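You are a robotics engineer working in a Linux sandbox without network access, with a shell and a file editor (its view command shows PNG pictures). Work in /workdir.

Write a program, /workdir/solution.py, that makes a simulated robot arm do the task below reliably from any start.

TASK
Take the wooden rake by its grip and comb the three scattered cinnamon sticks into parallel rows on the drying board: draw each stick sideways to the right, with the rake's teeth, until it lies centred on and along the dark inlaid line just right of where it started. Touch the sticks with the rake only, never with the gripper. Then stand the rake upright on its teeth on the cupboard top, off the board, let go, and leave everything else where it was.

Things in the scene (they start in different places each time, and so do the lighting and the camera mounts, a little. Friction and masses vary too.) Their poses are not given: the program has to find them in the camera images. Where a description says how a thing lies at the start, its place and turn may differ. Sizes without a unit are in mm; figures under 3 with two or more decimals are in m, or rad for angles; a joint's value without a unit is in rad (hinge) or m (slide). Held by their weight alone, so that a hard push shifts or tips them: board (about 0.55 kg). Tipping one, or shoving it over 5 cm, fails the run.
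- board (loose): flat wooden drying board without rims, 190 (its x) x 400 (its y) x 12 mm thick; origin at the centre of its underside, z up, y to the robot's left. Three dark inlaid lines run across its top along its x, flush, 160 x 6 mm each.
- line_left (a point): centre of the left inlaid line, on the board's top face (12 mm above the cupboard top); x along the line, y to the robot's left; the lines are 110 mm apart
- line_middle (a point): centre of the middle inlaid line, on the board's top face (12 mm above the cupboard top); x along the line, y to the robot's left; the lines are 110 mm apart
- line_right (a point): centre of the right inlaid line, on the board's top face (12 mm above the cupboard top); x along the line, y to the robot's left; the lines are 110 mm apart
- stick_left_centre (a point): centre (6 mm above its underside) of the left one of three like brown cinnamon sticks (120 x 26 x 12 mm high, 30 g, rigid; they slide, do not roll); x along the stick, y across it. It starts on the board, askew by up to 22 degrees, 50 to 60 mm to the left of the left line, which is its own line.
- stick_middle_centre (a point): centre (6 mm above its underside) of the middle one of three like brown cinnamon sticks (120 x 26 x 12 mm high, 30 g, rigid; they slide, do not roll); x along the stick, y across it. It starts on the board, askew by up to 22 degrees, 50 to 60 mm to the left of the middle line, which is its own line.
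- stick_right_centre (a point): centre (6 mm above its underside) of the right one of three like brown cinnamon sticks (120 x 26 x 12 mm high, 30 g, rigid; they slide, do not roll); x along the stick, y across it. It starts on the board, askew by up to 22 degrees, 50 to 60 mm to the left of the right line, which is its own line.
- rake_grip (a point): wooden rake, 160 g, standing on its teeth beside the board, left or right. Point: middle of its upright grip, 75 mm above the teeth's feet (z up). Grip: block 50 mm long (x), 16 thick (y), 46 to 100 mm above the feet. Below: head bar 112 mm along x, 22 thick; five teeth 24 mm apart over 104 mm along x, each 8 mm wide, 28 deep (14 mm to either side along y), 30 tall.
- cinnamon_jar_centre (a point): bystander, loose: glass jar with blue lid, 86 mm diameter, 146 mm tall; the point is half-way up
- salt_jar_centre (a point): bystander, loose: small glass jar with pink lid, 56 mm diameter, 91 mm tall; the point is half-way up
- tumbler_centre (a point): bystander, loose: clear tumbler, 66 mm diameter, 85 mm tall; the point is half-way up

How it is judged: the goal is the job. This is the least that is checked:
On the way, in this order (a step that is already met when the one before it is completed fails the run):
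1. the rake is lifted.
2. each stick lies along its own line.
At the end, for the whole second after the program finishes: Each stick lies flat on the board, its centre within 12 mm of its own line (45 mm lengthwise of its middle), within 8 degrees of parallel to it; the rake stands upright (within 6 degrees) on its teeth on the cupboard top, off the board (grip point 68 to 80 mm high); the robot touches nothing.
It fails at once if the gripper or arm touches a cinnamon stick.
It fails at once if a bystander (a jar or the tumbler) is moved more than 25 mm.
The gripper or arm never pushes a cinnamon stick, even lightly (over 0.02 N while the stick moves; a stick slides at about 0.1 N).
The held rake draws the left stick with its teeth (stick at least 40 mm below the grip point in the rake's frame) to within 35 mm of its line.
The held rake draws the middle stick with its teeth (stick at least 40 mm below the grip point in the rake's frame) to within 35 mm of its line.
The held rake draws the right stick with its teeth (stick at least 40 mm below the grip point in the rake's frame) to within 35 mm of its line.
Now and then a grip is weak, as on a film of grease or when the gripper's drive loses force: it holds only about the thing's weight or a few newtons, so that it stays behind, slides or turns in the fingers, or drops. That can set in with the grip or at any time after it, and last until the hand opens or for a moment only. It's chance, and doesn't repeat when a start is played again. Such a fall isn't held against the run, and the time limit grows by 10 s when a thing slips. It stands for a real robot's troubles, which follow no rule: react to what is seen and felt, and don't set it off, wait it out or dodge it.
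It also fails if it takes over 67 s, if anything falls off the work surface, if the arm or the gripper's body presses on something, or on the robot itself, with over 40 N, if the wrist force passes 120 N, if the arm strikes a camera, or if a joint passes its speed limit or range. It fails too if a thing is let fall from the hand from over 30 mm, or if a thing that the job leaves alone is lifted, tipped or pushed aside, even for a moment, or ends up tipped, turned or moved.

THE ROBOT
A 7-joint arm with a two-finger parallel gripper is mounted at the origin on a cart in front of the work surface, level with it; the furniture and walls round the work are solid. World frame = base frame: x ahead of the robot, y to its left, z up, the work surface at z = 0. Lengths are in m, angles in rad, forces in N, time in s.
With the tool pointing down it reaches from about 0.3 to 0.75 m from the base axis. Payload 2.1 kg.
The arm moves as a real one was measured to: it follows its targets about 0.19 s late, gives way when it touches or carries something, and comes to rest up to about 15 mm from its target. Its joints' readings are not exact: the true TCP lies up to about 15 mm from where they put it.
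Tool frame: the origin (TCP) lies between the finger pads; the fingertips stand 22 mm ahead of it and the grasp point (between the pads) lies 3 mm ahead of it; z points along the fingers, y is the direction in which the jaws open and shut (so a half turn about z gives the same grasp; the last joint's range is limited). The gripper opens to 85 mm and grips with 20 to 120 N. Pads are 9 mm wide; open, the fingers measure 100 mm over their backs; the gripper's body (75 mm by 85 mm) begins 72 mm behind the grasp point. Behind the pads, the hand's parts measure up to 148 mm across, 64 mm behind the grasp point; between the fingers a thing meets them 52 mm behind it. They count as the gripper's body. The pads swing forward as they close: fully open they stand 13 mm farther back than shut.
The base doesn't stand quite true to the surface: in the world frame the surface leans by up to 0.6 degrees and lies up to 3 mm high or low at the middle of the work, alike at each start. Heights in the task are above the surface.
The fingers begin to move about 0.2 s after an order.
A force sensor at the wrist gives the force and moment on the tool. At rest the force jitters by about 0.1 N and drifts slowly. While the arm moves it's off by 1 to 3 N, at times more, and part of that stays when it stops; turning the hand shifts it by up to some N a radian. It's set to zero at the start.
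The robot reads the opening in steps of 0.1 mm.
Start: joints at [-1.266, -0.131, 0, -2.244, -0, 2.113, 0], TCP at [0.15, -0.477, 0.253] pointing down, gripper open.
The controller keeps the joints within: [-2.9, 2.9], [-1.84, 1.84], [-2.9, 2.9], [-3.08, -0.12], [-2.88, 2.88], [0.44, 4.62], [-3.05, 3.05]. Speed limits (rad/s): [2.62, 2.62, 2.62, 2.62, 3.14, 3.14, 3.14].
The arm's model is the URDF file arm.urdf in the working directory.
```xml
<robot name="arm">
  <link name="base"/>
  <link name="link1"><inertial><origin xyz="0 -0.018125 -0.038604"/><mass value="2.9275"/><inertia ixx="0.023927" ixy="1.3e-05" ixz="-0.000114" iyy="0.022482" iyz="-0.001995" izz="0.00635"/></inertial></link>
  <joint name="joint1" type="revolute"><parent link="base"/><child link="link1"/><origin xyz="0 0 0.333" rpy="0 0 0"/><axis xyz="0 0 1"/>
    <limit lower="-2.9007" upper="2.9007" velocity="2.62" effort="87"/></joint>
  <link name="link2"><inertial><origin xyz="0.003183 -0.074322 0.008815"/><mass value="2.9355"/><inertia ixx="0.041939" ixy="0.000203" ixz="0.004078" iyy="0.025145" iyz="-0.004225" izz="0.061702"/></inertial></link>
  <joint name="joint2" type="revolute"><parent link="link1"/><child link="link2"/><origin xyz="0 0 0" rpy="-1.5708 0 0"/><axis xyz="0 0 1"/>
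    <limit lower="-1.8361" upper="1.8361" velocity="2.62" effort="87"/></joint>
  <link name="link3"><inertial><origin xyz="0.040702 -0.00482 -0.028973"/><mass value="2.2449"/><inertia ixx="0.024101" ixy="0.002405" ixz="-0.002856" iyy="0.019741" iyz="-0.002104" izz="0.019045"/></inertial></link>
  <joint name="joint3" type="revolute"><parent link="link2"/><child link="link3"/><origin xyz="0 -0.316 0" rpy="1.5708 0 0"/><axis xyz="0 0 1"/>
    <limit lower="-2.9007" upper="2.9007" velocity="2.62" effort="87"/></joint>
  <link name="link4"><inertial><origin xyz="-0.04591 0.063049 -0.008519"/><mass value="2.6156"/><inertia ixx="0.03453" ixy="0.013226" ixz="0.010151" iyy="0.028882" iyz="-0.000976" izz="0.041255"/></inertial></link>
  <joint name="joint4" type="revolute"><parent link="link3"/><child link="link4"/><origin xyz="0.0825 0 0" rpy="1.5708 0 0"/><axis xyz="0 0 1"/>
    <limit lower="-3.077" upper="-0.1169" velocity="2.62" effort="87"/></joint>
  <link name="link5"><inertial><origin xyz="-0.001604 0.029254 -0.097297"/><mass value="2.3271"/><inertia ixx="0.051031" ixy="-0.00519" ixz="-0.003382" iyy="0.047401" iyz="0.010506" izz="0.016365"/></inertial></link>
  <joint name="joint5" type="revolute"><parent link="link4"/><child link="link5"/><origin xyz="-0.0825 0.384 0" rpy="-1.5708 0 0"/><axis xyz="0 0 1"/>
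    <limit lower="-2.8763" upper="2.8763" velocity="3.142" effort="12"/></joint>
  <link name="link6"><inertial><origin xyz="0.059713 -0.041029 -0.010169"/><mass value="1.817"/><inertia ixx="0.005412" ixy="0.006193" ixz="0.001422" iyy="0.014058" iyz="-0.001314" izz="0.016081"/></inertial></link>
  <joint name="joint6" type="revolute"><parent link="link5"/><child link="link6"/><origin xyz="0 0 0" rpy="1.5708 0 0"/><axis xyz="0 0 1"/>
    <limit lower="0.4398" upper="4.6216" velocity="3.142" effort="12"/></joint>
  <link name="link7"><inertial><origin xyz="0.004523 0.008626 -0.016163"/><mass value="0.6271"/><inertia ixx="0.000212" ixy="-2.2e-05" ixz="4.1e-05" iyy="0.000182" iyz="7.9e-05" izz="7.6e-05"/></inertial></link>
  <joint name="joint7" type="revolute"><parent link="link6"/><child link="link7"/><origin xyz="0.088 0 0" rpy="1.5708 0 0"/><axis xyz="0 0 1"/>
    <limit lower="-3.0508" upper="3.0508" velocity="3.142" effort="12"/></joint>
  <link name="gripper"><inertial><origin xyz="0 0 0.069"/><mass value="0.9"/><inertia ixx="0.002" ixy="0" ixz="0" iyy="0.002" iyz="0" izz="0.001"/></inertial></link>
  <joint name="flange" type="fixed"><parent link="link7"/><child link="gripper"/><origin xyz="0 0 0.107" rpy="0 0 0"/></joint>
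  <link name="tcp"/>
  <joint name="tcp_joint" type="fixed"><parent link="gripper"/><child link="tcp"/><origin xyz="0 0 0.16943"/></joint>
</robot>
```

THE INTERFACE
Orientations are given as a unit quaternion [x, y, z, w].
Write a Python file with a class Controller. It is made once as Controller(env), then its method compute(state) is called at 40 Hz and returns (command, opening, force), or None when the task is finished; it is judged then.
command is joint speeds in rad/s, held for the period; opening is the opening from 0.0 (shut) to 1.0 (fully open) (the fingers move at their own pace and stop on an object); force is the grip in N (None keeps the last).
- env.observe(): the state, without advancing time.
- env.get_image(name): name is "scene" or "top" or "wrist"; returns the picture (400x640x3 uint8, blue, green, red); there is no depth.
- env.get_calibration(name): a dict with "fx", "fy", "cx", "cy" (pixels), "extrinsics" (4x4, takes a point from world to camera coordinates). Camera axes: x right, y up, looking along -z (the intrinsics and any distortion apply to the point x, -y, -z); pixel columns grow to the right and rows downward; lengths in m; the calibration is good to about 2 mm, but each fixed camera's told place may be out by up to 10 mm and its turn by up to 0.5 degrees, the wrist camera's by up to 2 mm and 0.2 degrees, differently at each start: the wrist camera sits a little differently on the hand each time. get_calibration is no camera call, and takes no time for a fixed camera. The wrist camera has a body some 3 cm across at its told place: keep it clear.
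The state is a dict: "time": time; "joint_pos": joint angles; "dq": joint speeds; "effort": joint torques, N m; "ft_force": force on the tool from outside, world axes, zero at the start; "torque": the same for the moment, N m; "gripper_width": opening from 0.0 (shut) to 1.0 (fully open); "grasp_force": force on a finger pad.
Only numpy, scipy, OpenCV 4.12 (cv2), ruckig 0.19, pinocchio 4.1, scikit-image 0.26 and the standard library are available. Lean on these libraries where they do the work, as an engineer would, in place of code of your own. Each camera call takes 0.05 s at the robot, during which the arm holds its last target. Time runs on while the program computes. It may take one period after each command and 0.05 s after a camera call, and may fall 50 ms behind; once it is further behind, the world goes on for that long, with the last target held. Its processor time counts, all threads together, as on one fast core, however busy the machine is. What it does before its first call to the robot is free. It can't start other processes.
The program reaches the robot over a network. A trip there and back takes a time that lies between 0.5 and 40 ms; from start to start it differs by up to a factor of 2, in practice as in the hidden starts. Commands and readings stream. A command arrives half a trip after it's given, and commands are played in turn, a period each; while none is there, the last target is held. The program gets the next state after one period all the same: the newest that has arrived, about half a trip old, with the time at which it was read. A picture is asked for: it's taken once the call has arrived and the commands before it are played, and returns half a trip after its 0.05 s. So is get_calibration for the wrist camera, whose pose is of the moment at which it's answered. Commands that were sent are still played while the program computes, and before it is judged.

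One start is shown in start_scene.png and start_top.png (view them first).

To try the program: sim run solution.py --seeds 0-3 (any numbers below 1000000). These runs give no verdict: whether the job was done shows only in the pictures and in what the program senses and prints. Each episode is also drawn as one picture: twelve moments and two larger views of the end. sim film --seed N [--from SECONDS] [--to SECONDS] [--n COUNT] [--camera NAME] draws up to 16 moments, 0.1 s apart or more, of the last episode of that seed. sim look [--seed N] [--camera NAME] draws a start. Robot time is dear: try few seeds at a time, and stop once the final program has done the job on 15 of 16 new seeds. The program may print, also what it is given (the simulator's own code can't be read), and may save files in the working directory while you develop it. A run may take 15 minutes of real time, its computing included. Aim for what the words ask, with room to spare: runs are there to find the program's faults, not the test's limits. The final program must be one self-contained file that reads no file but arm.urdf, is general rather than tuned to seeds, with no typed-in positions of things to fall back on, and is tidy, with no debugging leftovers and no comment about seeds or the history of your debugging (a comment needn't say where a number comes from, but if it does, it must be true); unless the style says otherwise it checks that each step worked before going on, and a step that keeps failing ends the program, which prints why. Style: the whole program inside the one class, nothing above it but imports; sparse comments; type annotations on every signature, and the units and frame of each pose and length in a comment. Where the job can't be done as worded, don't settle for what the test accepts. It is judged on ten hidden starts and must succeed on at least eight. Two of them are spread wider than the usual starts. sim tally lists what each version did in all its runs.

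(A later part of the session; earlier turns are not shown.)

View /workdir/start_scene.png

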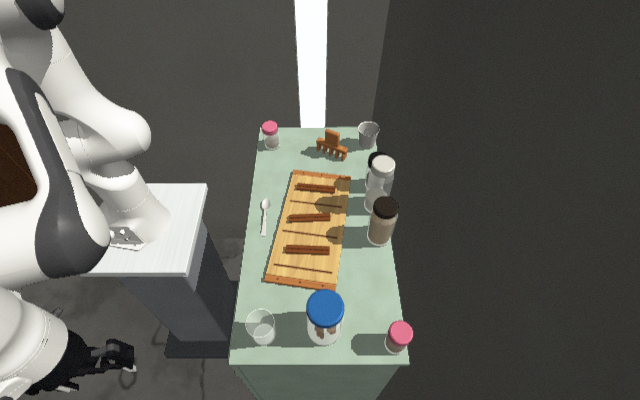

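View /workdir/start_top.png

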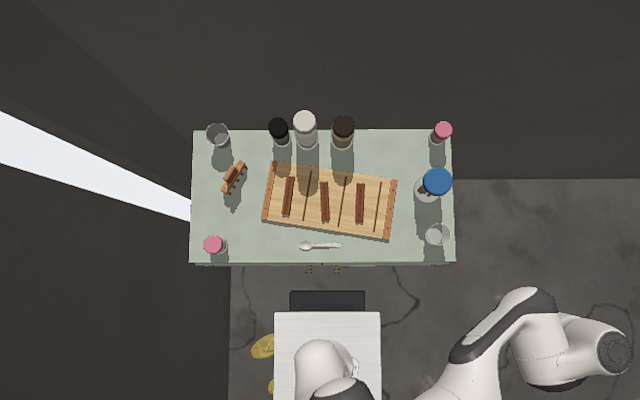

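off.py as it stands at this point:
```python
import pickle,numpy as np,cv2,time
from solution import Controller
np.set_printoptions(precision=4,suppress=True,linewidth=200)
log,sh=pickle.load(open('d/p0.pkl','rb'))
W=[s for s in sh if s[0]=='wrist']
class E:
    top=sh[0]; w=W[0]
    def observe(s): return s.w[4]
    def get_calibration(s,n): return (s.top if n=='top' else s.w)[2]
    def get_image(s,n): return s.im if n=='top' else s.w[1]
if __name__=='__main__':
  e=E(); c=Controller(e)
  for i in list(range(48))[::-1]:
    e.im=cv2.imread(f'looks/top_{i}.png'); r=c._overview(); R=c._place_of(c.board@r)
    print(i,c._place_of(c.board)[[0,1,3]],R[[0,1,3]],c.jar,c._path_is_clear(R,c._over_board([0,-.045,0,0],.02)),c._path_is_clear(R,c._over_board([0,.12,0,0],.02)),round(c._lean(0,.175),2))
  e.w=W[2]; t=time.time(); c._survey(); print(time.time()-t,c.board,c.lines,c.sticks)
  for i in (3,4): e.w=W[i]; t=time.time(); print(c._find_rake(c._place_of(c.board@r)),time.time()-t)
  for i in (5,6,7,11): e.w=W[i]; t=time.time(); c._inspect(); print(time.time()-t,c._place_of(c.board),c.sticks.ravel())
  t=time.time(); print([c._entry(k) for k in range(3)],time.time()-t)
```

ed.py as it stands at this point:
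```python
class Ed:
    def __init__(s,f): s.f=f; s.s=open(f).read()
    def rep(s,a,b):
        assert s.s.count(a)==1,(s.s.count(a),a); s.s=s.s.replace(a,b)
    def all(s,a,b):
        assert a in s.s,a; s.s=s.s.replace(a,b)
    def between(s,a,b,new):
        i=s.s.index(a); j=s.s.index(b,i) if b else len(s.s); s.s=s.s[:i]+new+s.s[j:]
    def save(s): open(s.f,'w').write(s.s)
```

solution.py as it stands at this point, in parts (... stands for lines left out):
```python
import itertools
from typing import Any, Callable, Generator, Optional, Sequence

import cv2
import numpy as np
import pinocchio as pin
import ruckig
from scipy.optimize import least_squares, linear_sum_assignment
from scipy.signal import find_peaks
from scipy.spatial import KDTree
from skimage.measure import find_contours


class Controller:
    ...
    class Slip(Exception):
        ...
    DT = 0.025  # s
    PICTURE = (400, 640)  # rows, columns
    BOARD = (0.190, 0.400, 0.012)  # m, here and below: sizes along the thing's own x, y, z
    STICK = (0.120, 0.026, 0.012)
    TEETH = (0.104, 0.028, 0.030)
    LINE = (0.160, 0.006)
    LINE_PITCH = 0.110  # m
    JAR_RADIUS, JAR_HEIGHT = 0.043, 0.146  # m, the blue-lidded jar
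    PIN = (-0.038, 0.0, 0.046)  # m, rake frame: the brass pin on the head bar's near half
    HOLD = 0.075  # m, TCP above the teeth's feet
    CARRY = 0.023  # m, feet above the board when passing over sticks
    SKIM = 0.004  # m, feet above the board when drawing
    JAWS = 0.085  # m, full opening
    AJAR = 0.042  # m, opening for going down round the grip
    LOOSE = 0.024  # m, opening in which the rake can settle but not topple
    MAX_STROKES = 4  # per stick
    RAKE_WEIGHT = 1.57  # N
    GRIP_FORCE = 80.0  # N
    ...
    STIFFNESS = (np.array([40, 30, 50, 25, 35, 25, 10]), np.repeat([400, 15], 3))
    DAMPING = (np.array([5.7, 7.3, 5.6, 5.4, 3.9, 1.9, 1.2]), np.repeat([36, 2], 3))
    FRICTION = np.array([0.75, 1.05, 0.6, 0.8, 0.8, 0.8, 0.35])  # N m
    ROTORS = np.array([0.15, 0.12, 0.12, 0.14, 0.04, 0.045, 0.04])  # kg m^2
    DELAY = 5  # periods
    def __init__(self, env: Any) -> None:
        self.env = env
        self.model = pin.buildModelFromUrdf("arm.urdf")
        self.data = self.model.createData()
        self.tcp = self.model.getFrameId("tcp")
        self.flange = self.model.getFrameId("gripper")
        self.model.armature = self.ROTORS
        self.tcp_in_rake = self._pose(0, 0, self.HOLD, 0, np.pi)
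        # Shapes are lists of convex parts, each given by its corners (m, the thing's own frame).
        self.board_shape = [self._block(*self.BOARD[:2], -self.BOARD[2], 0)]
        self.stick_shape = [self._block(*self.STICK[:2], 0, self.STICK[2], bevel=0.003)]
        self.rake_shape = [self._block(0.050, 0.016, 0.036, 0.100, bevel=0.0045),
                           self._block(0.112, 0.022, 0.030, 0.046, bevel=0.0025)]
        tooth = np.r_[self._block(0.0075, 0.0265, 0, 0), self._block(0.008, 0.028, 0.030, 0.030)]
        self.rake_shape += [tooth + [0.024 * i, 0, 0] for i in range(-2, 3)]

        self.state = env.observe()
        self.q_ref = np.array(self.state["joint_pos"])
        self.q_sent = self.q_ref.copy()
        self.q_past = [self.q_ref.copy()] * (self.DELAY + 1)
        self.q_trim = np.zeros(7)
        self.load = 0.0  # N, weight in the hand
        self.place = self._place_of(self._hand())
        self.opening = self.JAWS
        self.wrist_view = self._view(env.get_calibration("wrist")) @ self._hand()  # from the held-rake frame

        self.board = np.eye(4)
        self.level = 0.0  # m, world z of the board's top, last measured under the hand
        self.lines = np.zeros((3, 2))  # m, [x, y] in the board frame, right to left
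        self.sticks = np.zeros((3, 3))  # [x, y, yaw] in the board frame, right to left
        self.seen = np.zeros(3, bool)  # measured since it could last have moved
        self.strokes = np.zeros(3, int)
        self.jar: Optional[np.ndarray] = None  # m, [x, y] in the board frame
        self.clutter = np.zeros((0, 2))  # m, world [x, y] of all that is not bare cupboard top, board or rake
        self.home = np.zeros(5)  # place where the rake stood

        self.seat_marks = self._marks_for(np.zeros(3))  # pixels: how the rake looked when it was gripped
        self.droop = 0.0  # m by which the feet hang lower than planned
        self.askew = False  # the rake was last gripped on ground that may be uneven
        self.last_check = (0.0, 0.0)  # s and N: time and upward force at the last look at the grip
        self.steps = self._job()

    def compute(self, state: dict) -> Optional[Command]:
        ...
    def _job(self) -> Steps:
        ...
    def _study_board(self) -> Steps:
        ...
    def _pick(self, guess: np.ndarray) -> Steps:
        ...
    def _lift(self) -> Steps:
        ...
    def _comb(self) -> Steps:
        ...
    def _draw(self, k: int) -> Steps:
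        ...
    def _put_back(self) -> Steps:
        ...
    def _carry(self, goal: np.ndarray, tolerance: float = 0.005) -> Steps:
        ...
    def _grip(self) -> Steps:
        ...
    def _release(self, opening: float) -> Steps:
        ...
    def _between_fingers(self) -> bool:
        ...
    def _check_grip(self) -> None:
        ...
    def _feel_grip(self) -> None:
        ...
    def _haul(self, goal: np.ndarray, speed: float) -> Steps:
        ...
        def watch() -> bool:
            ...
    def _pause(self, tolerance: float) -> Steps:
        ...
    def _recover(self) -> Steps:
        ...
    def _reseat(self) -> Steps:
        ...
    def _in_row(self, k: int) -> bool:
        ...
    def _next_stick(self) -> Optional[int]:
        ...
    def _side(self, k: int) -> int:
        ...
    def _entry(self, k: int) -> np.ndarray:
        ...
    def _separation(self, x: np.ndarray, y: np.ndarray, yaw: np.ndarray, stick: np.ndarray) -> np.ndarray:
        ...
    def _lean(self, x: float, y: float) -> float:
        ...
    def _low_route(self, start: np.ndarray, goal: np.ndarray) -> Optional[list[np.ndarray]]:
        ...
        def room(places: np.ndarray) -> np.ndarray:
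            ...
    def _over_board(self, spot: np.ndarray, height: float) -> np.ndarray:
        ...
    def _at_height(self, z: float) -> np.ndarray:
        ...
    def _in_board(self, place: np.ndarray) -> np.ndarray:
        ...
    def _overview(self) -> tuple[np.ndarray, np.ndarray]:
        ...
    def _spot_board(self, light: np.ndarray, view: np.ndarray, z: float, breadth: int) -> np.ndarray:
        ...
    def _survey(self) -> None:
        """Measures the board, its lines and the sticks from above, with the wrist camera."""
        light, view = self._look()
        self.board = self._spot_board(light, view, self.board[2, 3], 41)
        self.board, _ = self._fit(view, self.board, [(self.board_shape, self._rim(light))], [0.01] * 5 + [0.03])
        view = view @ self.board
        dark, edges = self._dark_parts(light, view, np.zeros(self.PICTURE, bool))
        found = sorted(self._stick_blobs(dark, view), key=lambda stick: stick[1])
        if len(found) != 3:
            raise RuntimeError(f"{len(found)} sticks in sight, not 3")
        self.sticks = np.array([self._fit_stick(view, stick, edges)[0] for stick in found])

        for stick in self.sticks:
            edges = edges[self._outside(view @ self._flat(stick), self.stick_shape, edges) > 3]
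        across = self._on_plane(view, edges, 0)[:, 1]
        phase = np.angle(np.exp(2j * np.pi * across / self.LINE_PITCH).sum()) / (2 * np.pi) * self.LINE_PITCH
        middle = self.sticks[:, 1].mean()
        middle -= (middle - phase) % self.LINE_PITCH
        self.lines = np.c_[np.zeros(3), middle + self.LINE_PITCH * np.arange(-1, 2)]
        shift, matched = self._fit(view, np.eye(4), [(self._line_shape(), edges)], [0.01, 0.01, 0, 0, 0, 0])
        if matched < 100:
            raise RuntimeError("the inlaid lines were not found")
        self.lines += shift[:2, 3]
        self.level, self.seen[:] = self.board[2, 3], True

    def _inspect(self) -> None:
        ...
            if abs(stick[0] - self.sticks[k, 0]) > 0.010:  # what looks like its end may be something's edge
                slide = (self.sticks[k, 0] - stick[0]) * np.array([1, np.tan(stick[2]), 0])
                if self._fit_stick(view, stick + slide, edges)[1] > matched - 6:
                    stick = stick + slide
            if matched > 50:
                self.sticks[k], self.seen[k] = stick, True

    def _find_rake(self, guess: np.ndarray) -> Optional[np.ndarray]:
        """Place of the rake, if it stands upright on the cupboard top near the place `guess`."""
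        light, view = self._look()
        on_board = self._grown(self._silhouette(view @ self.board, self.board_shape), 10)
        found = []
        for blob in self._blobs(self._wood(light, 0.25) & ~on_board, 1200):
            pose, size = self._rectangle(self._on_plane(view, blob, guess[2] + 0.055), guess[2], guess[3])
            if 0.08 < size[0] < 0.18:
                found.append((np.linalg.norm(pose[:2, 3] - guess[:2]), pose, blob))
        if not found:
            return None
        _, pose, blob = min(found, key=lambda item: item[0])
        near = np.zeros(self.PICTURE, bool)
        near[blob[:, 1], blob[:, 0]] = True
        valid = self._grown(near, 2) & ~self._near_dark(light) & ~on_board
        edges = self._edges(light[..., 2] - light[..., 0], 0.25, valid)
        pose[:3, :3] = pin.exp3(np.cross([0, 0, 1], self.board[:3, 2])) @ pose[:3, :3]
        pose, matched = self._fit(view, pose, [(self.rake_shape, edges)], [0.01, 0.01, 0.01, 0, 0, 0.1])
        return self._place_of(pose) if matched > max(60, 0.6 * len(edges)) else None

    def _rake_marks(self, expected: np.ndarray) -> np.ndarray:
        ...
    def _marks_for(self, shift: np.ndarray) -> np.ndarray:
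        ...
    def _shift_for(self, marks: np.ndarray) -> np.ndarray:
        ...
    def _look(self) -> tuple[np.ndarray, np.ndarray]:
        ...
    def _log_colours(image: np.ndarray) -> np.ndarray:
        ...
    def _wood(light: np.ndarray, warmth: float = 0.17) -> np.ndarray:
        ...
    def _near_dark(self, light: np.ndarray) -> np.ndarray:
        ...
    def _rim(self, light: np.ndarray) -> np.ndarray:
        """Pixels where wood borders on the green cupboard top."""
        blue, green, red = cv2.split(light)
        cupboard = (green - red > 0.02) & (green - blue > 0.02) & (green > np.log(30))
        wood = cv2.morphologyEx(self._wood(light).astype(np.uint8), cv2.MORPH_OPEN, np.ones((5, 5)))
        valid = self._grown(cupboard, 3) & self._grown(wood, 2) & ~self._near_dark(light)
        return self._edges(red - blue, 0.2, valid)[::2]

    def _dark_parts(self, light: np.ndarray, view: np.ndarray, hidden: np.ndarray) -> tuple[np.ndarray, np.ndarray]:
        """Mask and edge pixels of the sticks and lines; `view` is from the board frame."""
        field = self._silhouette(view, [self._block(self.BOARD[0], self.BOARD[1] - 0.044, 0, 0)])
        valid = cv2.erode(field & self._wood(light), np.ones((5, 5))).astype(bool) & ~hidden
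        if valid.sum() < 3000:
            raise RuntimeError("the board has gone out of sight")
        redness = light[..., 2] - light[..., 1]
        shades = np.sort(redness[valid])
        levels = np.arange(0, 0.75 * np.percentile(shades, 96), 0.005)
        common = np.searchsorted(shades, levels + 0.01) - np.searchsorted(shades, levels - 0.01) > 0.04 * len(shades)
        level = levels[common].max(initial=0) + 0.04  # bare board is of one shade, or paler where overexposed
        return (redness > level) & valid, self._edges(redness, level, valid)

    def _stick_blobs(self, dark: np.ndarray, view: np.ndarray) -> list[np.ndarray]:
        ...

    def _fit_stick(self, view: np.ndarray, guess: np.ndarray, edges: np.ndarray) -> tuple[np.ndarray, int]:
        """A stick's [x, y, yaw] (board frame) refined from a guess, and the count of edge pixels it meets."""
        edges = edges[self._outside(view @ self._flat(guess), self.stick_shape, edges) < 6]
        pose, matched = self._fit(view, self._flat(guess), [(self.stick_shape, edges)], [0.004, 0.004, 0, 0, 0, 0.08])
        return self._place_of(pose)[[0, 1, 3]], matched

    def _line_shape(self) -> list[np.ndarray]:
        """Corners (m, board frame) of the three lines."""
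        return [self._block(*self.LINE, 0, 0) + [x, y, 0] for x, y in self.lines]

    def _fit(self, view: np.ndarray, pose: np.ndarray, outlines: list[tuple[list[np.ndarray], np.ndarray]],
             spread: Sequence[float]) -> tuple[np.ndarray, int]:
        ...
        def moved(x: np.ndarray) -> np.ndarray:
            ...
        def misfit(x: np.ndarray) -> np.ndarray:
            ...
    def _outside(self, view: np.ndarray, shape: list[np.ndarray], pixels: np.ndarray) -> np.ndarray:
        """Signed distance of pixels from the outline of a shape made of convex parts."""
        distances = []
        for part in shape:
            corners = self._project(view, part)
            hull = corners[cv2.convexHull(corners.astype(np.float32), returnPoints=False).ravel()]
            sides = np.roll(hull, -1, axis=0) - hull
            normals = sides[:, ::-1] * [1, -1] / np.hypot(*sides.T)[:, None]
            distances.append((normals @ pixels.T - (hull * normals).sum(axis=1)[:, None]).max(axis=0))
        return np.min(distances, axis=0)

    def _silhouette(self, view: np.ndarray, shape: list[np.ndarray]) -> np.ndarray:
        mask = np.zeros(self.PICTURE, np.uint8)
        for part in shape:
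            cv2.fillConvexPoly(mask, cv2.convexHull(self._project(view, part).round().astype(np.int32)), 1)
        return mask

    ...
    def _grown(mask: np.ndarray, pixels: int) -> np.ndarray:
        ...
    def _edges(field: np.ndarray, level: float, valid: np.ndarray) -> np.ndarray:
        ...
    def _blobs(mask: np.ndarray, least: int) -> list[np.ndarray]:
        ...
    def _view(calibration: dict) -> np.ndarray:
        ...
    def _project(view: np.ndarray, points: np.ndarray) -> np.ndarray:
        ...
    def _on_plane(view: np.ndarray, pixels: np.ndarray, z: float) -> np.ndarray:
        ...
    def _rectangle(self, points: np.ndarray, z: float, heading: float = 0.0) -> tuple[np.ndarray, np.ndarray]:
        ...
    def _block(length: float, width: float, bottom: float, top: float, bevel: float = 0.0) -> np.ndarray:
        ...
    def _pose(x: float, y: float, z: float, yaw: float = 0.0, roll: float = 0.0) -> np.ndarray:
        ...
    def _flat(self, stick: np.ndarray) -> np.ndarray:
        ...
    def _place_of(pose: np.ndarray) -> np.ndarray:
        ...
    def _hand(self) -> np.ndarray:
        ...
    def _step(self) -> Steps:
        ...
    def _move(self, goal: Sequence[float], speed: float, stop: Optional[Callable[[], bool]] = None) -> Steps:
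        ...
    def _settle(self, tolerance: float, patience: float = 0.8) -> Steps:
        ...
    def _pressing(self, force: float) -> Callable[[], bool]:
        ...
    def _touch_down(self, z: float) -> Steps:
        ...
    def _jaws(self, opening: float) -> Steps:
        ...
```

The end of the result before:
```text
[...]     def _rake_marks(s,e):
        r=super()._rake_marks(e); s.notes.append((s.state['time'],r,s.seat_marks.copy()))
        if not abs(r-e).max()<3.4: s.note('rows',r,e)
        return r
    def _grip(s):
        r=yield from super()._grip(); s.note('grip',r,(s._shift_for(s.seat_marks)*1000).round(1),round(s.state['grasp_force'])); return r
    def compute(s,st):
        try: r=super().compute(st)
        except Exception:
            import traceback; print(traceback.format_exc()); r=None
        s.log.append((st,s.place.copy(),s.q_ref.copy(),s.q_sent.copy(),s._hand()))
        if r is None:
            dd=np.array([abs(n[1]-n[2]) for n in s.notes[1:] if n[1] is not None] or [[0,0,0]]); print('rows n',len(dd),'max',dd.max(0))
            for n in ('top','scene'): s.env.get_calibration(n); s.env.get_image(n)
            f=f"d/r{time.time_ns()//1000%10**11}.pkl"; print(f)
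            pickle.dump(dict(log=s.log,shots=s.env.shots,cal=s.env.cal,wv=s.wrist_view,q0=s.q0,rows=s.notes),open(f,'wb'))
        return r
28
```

```bash
cd /workdir && cp solution.py v_before_smudge.py && cat > v1.py <<'E'
from off import *
D=pickle.load(open('d/r23745932595.pkl','rb')); S=[s for s in D['shots'] if s[0]=='wrist']
rows=[]
for s in S:
    l=Controller._log_colours(s[1]); r=l[...,2]-l[...,1]
    rows.append(np.hstack([s[1],cv2.cvtColor(np.clip((r-.1)*700,0,255).astype(np.uint8),cv2.COLOR_GRAY2BGR)]))
cv2.imwrite('v.png',np.vstack(rows))
import glob
D=pickle.load(open(sorted(glob.glob('d/r*.pkl'))[-4],'rb')); S=[s for s in D['shots'] if s[0]=='wrist']
ids=[i for i in range(2,len(S)-1) if not np.allclose(S[i][3]['board'],S[i+1][3]['board'])]
rows=[]
for i in ids[:6]:
    s=S[i];l=Controller._log_colours(s[1]); r=l[...,2]-l[...,1]
    rows.append(np.hstack([s[1],cv2.cvtColor(np.clip((r-.1)*700,0,255).astype(np.uint8),cv2.COLOR_GRAY2BGR)]))
cv2.imwrite('v2.png',cv2.resize(np.hstack([np.vstack(rows[:3]),np.vstack(rows[3:])]),None,fx=.7,fy=.7))
E
python v1.py; ls d
```

View /workdir/v.png

View /workdir/v2.png

```text
p0.pkl
r17157576696.pkl
r17161034134.pkl
r17822632295.pkl
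r17846771012.pkl
r17848506713.pkl
r18227152197.pkl
r18505131240.pkl
r18919436070.pkl
r19117889498.pkl
r19135473786.pkl
r19514326201.pkl
r19790920213.pkl
r20229999118.pkl
r20808944660.pkl
r21324046219.pkl
r21358063157.pkl
r21403961125.pkl
r21523826692.pkl
r21792607060.pkl
r21893680320.pkl
r21940842996.pkl
r21980627783.pkl
r22577279152.pkl
r22615792010.pkl
r22662068713.pkl
r23016305227.pkl
r23745932595.pkl
```

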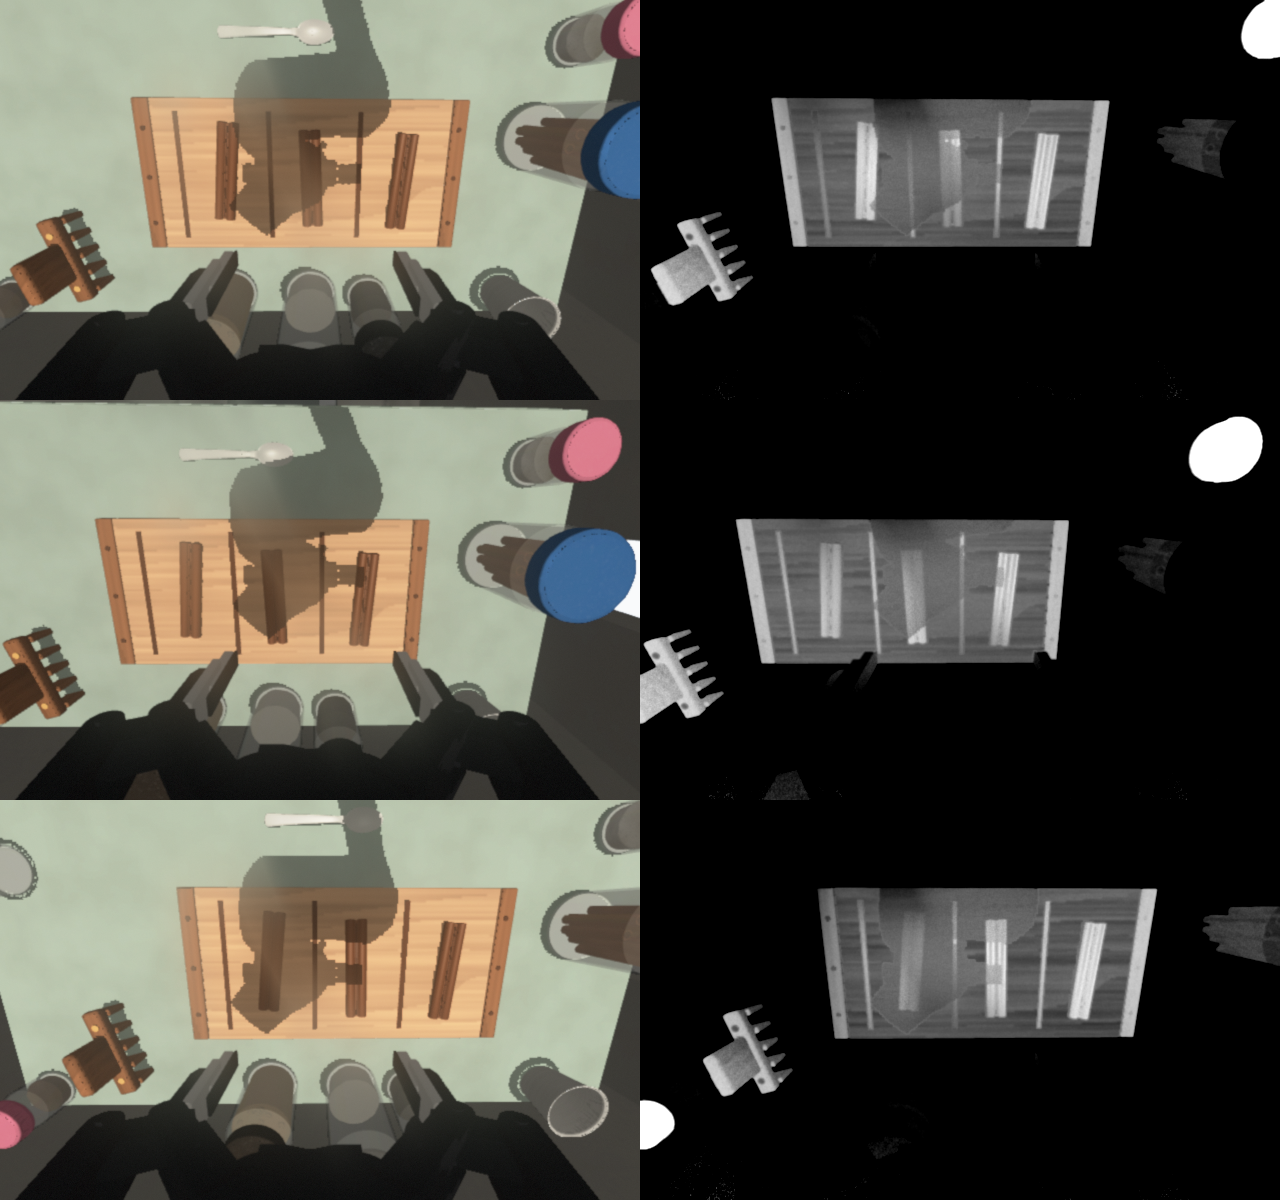

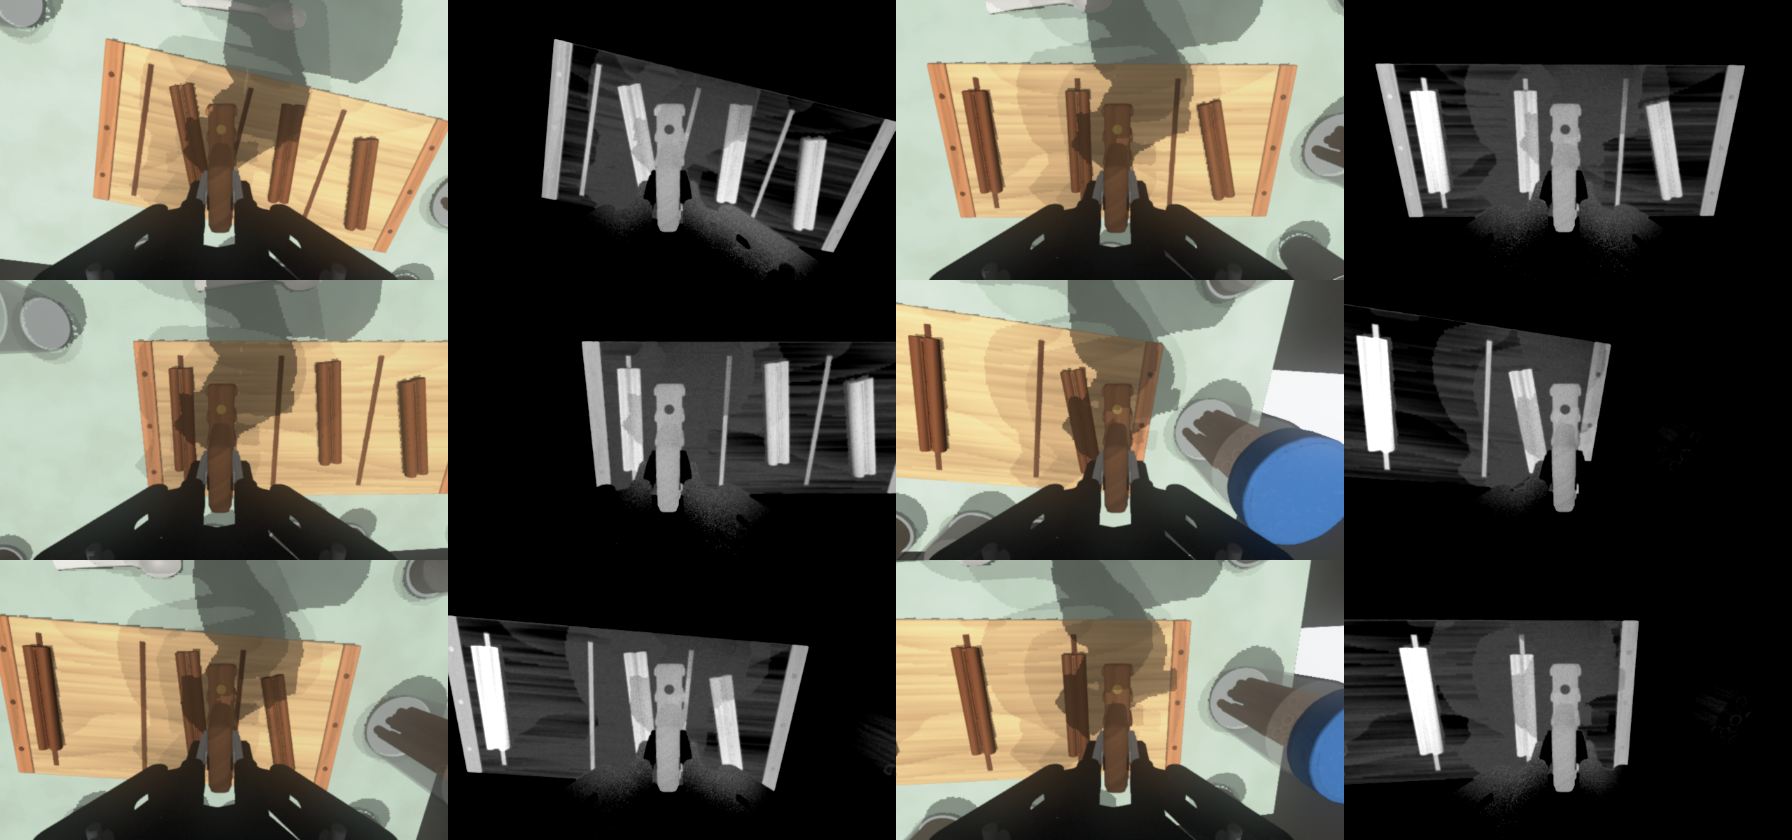

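```bash
cd /workdir && cat > e1.py <<'E'
from ed import Ed
import shutil; shutil.copy('v_before_smudge.py','solution.py')
e=Ed('solution.py')
e.rep("from scipy.optimize import","from scipy.ndimage import map_coordinates, uniform_filter1d\nfrom scipy.optimize import")
e.rep("""for i in range(-2, 3)]
""","""for i in range(-2, 3)]
        knuckles = np.r_[self._block(0.030, 0.064, 0.090, 0.090), self._block(0.040, 0.148, 0.125, 0.136)]
        self.hand_shape = [self._block(0.020, 0.036, self.HOLD - 0.022, 0.100), knuckles]  # held-rake frame
""")
e.between("        dark, edges = self._dark_parts(light, view, np.zeros","    def _find_rake",'''        redness = self._redness(light, view, np.zeros(self.PICTURE, bool))
        found = self._find_sticks(redness, view)[:3]
        if len(found) < 3:
            raise RuntimeError(f"{len(found)} sticks in sight, not 3")
        self.sticks = found[np.argsort(found[:, 1])]

        redness = self._without(redness, view, self.sticks)
        merit, spots = self._bars(redness, view, *self.LINE, 0, 0)
        merit, across = merit.max(axis=1), spots[:, 0, 1]
        combs = self.sticks[:, 1].mean() + self.LINE_PITCH * (np.linspace(-0.9, -0.1, 89)[:, None] + [-1, 0, 1])
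        self.lines = np.c_[np.zeros(3), combs[np.argmax(np.interp(combs, across, merit).sum(axis=1))]]
        outline = self._line_shape(), self._trace(redness, view, self._line_shape())
        shift, matched = self._fit(view, np.eye(4), [outline], [0.01, 0.01, 0, 0, 0, 0])
        if matched < 100:
            raise RuntimeError("the inlaid lines were not found")
        self.lines += shift[:2, 3]
        self.level, self.seen[:] = self.board[2, 3], True

    def _inspect(self) -> None:
        """Measures the board and the sticks in sight again, with the rake in the hand."""
        light, view = self._look()
        hidden = self._grown(self._silhouette(self.wrist_view, self.rake_shape + self.hand_shape), 4)
        outlines = [(self.board_shape, self._rim(light))]
        spread = [0.005] * 3 + [0.003, 0.003, 0.01]
        self.board, _ = self._fit(view, self.board, outlines, spread)
        redness = self._redness(light, view @ self.board, hidden)
        bare = self._without(redness, view @ self.board, self.sticks)
        outlines.append((self._line_shape(), self._trace(bare, view @ self.board, self._line_shape())))
        self.board, _ = self._fit(view, self.board, outlines, spread)
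        self.level = (self.board @ np.r_[self._in_board(self.place)[:2], 0, 1])[2]
        found = self._find_sticks(redness, view @ self.board)
        for k, i in zip(*linear_sum_assignment((self.sticks[:, 1:2] - found[:, 1]) ** 2)):
            self.sticks[k], self.seen[k] = found[i], True

''')
e.between("    def _dark_parts","    def _line_shape",'''    def _redness(self, light: np.ndarray, view: np.ndarray, hidden: np.ndarray) -> np.ndarray:
        """Picture in which sticks and lines stand out, NaN off the board; `view` is from the board frame."""
        field = self._silhouette(view, [self._block(self.BOARD[0] - 0.004, self.BOARD[1] - 0.044, 0, 0)])
        valid = (field > 0) & ~hidden
        if np.sum(valid & self._wood(light)) < 3000:
            raise RuntimeError("the board has gone out of sight")
        return np.where(valid, light[..., 2] - light[..., 1], np.nan)

    def _without(self, redness: np.ndarray, view: np.ndarray, sticks: np.ndarray) -> np.ndarray:
        """The picture with sticks ([x, y, yaw], board frame) blanked out."""
        covered = sum(self._silhouette(view @ self._flat(stick), self.stick_shape) for stick in sticks)
        return np.where(self._grown(covered, 4), np.nan, redness)

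    def _find_sticks(self, redness: np.ndarray, view: np.ndarray) -> np.ndarray:
        """Rows of [x, y, yaw] (board frame) for the sticks in sight, plainest first."""
        guesses = []
        for yaw in np.linspace(-0.8, 0.8, 41):
            merit, spots = self._bars(redness, view, self.STICK[0], self.STICK[1] + 0.002, self.STICK[2] / 2, yaw)
            for row in find_peaks(merit.max(axis=1), height=0.018, distance=10)[0]:
                guesses.append((merit[row].max(), np.r_[spots[row, merit[row].argmax()], yaw]))
        sticks = []
        for _, stick in sorted(guesses, key=lambda guess: -guess[0]):
            if any(abs(stick[1] - other[1]) < 0.022 for other in sticks):
                continue
            for _ in range(2):
                edges = self._trace(redness, view @ self._flat(stick), self.stick_shape)
                pose, _ = self._fit(view, self._flat(stick), [(self.stick_shape, edges)], [0.004, 0.004, 0, 0, 0, 0.08])
                stick = self._place_of(pose)[[0, 1, 3]]
            sticks.append(stick)
        return np.reshape(sticks, (-1, 3))

    def _bars(self, redness: np.ndarray, view: np.ndarray, length: float, width: float, z: float,
              yaw: float) -> tuple[np.ndarray, np.ndarray]:
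        """Tries a bar (m) at height z and `yaw` on a grid of spots; returns each one's merit and [x, y] (board frame).

        The merit is the length (m) over which both long edges show, less a penalty where they do not. Faint
        edges count nearly as much as strong ones, since a smudge on the lens takes most of the contrast.
        """
        cell = 0.002  # m
        grid = self._pose(0, 0, z, yaw)[:, [0, 1, 3]] @ [[cell, 0, -100 * cell], [0, cell, -110 * cell], [0, 0, 1]]
        flat = cv2.warpPerspective(redness, view @ grid, (201, 221), flags=cv2.INTER_LINEAR | cv2.WARP_INVERSE_MAP,
                                   borderValue=np.nan)
        rise = np.tanh((np.roll(flat, -1, axis=0) - np.roll(flat, 1, axis=0)) / 0.04)
        half = int(width / cell / 2 + 0.5)
        right, left = (np.max([sign * np.roll(rise, sign * (half + play), axis=0) for play in (-1, 0, 1)], axis=0)
                       for sign in (1, -1))
        both = np.nan_to_num(np.minimum(right, left) - 0.25)
        columns, rows = np.ogrid[:201, :221]
        spots = (columns.T[..., None] * grid[:2, 0] + rows.T[..., None] * grid[:2, 1]) + grid[:2, 2]
        return uniform_filter1d(both, round(length / cell) | 1, axis=1) * length, spots

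    def _trace(self, redness: np.ndarray, view: np.ndarray, shape: list[np.ndarray]) -> np.ndarray:
        """Pixels near a shape's outline at which the redness falls most steeply outwards."""
        steps = np.arange(-5, 5.1, 0.5)  # pixels
        edges = [np.zeros((0, 2))]
        for part in shape:
            for corner, side, normal in zip(*self._hull(view, part)):
                along = np.linspace(0, 1, int(np.hypot(*side) / 2), endpoint=False)
                probes = (corner + along[:, None] * side)[:, None] + steps[:, None] * normal
                profiles = map_coordinates(redness, probes.T[::-1], order=1, cval=np.nan).T
                fall = profiles[:, :-4] - profiles[:, 4:]
                steepest = probes[np.arange(len(along)), np.argmax(fall, axis=1) + 2]
                edges.append(steepest[fall.max(axis=1) > 0.015])
        return np.vstack(edges)

''')
e.between("        distances = []\n","    def _silhouette",'''        distances = []
        for part in shape:
            corners, _, normals = self._hull(view, part)
            distances.append((normals @ pixels.T - (corners * normals).sum(axis=1)[:, None]).max(axis=0))
        return np.min(distances, axis=0)

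    def _hull(self, view: np.ndarray, part: np.ndarray) -> tuple[np.ndarray, np.ndarray, np.ndarray]:
        """Corners, sides (pixels) and outward normals of a convex part's outline."""
        corners = self._project(view, part)
        corners = corners[cv2.convexHull(corners.astype(np.float32), returnPoints=False).ravel()]
        sides = np.roll(corners, -1, axis=0) - corners
        return corners, sides, sides[:, ::-1] * [1, -1] / np.hypot(*sides.T)[:, None]

''')
e.save()
E
python e1.py
cat > sm2.py <<'E'
from off import *
import glob,sys
def smudge(im,rng,n=6,amax=.65):
    if amax==0: return im
    Y,X=np.mgrid[:400,:640]; a=np.zeros((400,640))
    for _ in range(n):
        x,y=rng.uniform(150,490),rng.uniform(60,300); s=rng.uniform(20,70,2)
        a=np.maximum(a,rng.uniform(.6,1)*amax*np.exp(-(((X-x)/s[0])**2+((Y-y)/s[1])**2)**1.5/2))
    f=im.astype(np.float32); b=cv2.GaussianBlur(f,(0,0),rng.uniform(15,35)); a=a[...,None]
    return np.clip(f*(1-a)+a*b+rng.normal(0,1.2,f.shape)*np.sqrt(1-(1-a)**2),0,255).round().astype(np.uint8)
def runs():
  for f in sorted(glob.glob('d/r*.pkl')):
    D=pickle.load(open(f,'rb')); yield f,D,[s for s in D['shots'] if s[0]=='wrist']
if __name__=='__main__':
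  amax=float(sys.argv[1]); rng=np.random.default_rng(int(sys.argv[2])); e=E(); c=Controller(e); errs=[];T=[]; np.set_printoptions(precision=1); bad=0;n=0
  for f,D,S in runs():
    c.wrist_view=D['wv']; c.tcp_in_rake=c._pose(0,0,.074 if f<'d/r178' else .075,0,np.pi)
    fail='23745932595' in f
    ids=[0,1,2] if fail else [0]+[i for i in range(2,len(S)-1) if not np.allclose(S[i][3]['board'],S[i+1][3]['board'])]
    for i in ids:
        s=S[i]; im=smudge(s[1],rng,amax=amax); e.w=(0,im,0,0,s[2]); b=s[3]; n+=1
        c.board,c.sticks,c.lines,c.place=b['board'].copy(),b['sticks'].copy(),b['lines'].copy(),b['place']; c.seen[:]=False
        ref=dict(sticks=np.array([[-0.006,-0.0933,-0.10],[0.002,0.011,0.02],[0.005,0.1234,-0.067]]),lines=np.c_[np.zeros(3),[-.15,-.04,.07]]) if fail else S[i+1][3]
        t=time.process_time()
        try: c._survey() if i==0 or fail else c._inspect()
        except RuntimeError as x: print(f,i,x); bad+=1; cv2.imwrite(f'bad/{f[3:8]}_{i}.png',im); continue
        T.append(time.process_time()-t)
        d=(c.sticks-ref['sticks'])*[1000,1000,57.3]; dl=(c.lines-ref['lines'])[1]*1000
        was=np.ones(3,bool) if i==0 or fail else (abs(ref['sticks']-b['sticks']).sum(1)>0)
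        near=np.argmin(abs(ref['sticks'][:,1]-(c._in_board(c.place)[1]-.04)))
        errs+=list(d[c.seen&was])
        if (abs(d[c.seen])>[8,2.5,2.5]).any() or abs(dl[1])>1.5 or abs(dl[0])>6 or (was&~c.seen)[near]:
            bad+=1; print(f,i,was*1,c.seen*1,near,d.ravel(),dl); cv2.imwrite(f'bad/{f[3:8]}_{i}.png',im)
  errs=np.array(errs); print(n,'bad',bad,'mean',errs.mean(0),'std',errs.std(0),'t',np.mean(T),np.max(T))
E
mkdir -p bad; export OMP_NUM_THREADS=1 OPENBLAS_NUM_THREADS=1; python sm2.py 0 0
cat > v1.py <<'E'
from sm2 import *
e=E(); c=Controller(e); out=[]
for f,D,S in list(runs())[-8:-2]:
    im=S[-6][1].copy(); m=c._grown(c._silhouette(D['wv'],c.rake_shape+c.hand_shape),4).astype(np.uint8)
    cv2.drawContours(im,cv2.findContours(m,0,1)[0],-1,(0,0,255)); out.append(im)
cv2.imwrite('v.png',np.vstack([np.hstack(out[:3]),np.hstack(out[3:])]))
E
python v1.py
```

View /workdir/v.png

```text
d/r17157576696.pkl 0 [1 1 1] [1 1 1] 1 [ -0.8   0.1  -0.  -19.1  -0.4  -0.1 -12.    0.8   0.1] [-0.7  0.4]
d/r17157576696.pkl 4 [1 1 1] [0 1 1] 0 [-5.3 58.  -2.  -0.7 -0.   0.  -0.2 -0.   0.1] [0. 0.]
d/r17157576696.pkl 6 [1 1 1] [1 1 1] 1 [ 1.4 -1.4 -0.   0.5 50.5  1.6 -0.6 -0.2  0. ] [0. 0.]
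d/r17157576696.pkl 8 [0 1 1] [0 1 1] 2 [ 0.   0.   0.   0.3  0.2  0.2 -6.  54.5 -4. ] [0. 0.]
d/r17161034134.pkl 4 [1 1 1] [1 1 1] 0 [  5.9  50.6 -14.3  -0.6   0.3  -0.1  -0.1  -0.1  -0.1] [0. 0.]
d/r17161034134.pkl 6 [1 1 1] [1 1 1] 1 [ -0.6   0.5  -0.1   1.   59.8 -21.6  -0.3  -0.1  -0.1] [0. 0.]
d/r17161034134.pkl 8 [0 1 1] [1 1 1] 2 [-10.1 112.5   0.2  15.5 173.6   8.9  51.7  67.4  10.2] [0. 0.]
d/r17822632295.pkl 12 [1 1 1] [1 1 1] 0 [-37.9  69.9  -4.4  -0.4   0.1   0.   -0.4   0.3  -0. ] [0. 0.]
d/r17822632295.pkl 16 [1 1 1] [1 1 1] 0 [ 0.  -0.1  0.  -0.4  0.2  0.  -1.1 -1.2  3.3] [0. 0.]
d/r17822632295.pkl 20 [1 1 1] [1 1 1] 1 [  1.1  -1.7   0.   -6.8 107.3 -14.3 -71.2  47.5 -28.6] [0. 0.]
d/r17822632295.pkl 28 [0 1 1] [1 1 1] 2 [ -2.4 110.   -0.   56.    1.6   2.3  37.  -11.9  -0. ] [0. 0.]
d/r17822632295.pkl 32 [0 1 1] [0 1 1] 2 [  0.    0.    0.   -0.2  -0.2   0.  -10.   -0.1  -0.1] [0. 0.]
d/r17846771012.pkl 12 [1 1 1] [1 1 1] 0 [-24.2  70.1   6.9  -2.7   0.9  -0.1  -0.2   0.2  -0. ] [0. 0.]
d/r17846771012.pkl 21 [1 1 1] [1 1 1] 1 [ 1.  -1.7 -0.1 14.8 -4.4  0.1 -2.2  0.4 -0. ] [0. 0.]
d/r17846771012.pkl 29 [0 1 1] [1 1 0] 2 [-64.3  90.   30.5  -2.1  -0.1  -0.1   0.2   0.   -0.1] [0. 0.]
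d/r17848506713.pkl 12 [1 1 1] [1 1 1] 0 [ -8.7 -11.1  -0.3  -5.3  -9.   -0.3  -2.   -1.5   1.1] [0. 0.]
d/r17848506713.pkl 21 [1 1 1] [1 1 1] 1 [ -1.    0.   -0.2  19.7 114.9  37.2  32.5  10.8  -0.1] [0. 0.]
d/r17848506713.pkl 29 [0 1 1] [1 1 1] 2 [ 15.3 279.7  18.   47.3 180.5  18.1  51.9  16.8  -0.4] [0. 0.]
d/r17848506713.pkl 36 [1 1 1] [0 1 0] 2 [ 0.  -1.9  0.3 -0.3 -0.1  0.  -0.9 -0.6 -0.2] [0. 0.]
d/r18227152197.pkl 25 [1 1 1] [1 1 1] 0 [15.2 -1.3 -0.  -0.1  0.1 -0.1 -0.4  0.1 -0. ] [0. 0.]
d/r18227152197.pkl 47 [1 1 1] [1 1 1] 1 [ -0.3  -0.   -0.   -8.  -41.6   6.4  -0.4   0.1  -0. ] [0. 0.]
d/r18227152197.pkl 58 [0 1 1] [0 1 0] 2 [ 0.   0.   0.  -0.3 -0.1 -0.1  0.1  0.3 -0. ] [0. 0.]
d/r18505131240.pkl 33 [1 0 1] [1 1 1] 1 [ -0.3  -0.2  -0.1  -5.6 -65.5  19.5  -0.3   0.    0. ] [0. 0.]
d/r18505131240.pkl 37 [1 1 1] [1 1 1] 1 [-13.7  -0.1  -0.8  -0.3   0.    0.   -2.3 -72.2 -14.5] [0. 0.]
d/r18919436070.pkl 51 [0 1 1] [1 1 0] 2 [ -6.9 110.8   0.2 -82.4  26.7 -28.4  -0.    0.1  -0. ] [0. 0.]
d/r18919436070.pkl 56 [0 1 1] [1 1 1] 2 [ -6.3 111.6   0.6 -82.7  21.4 -21.8   2.1  -0.1   0. ] [0. 0.]
d/r19117889498.pkl 39 [0 1 1] [0 1 0] 2 [ 0.   0.   0.  -0.1  0.  -0.   0.4 -0.  -0.1] [0. 0.]
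d/r19117889498.pkl 43 [0 1 1] [1 1 1] 2 [ -0.5 110.5  -0.    7.3 110.3  -0.1  -6.5  20.2  30. ] [0. 0.]
Traceback (most recent call last):
  File "/workdir/sm2.py", line 23, in <module>
    ref=dict(sticks=np.array([[-0.006,-0.0933,-0.10],[0.002,0.011,0.02],[0.005,0.1234,-0.067]]),lines=np.c_[np.zeros(3),[-.15,-.04,.07]]) if fail else S[i+1][3]
                                                                                                                                                       ~^^^^^
IndexError: list index out of range
```

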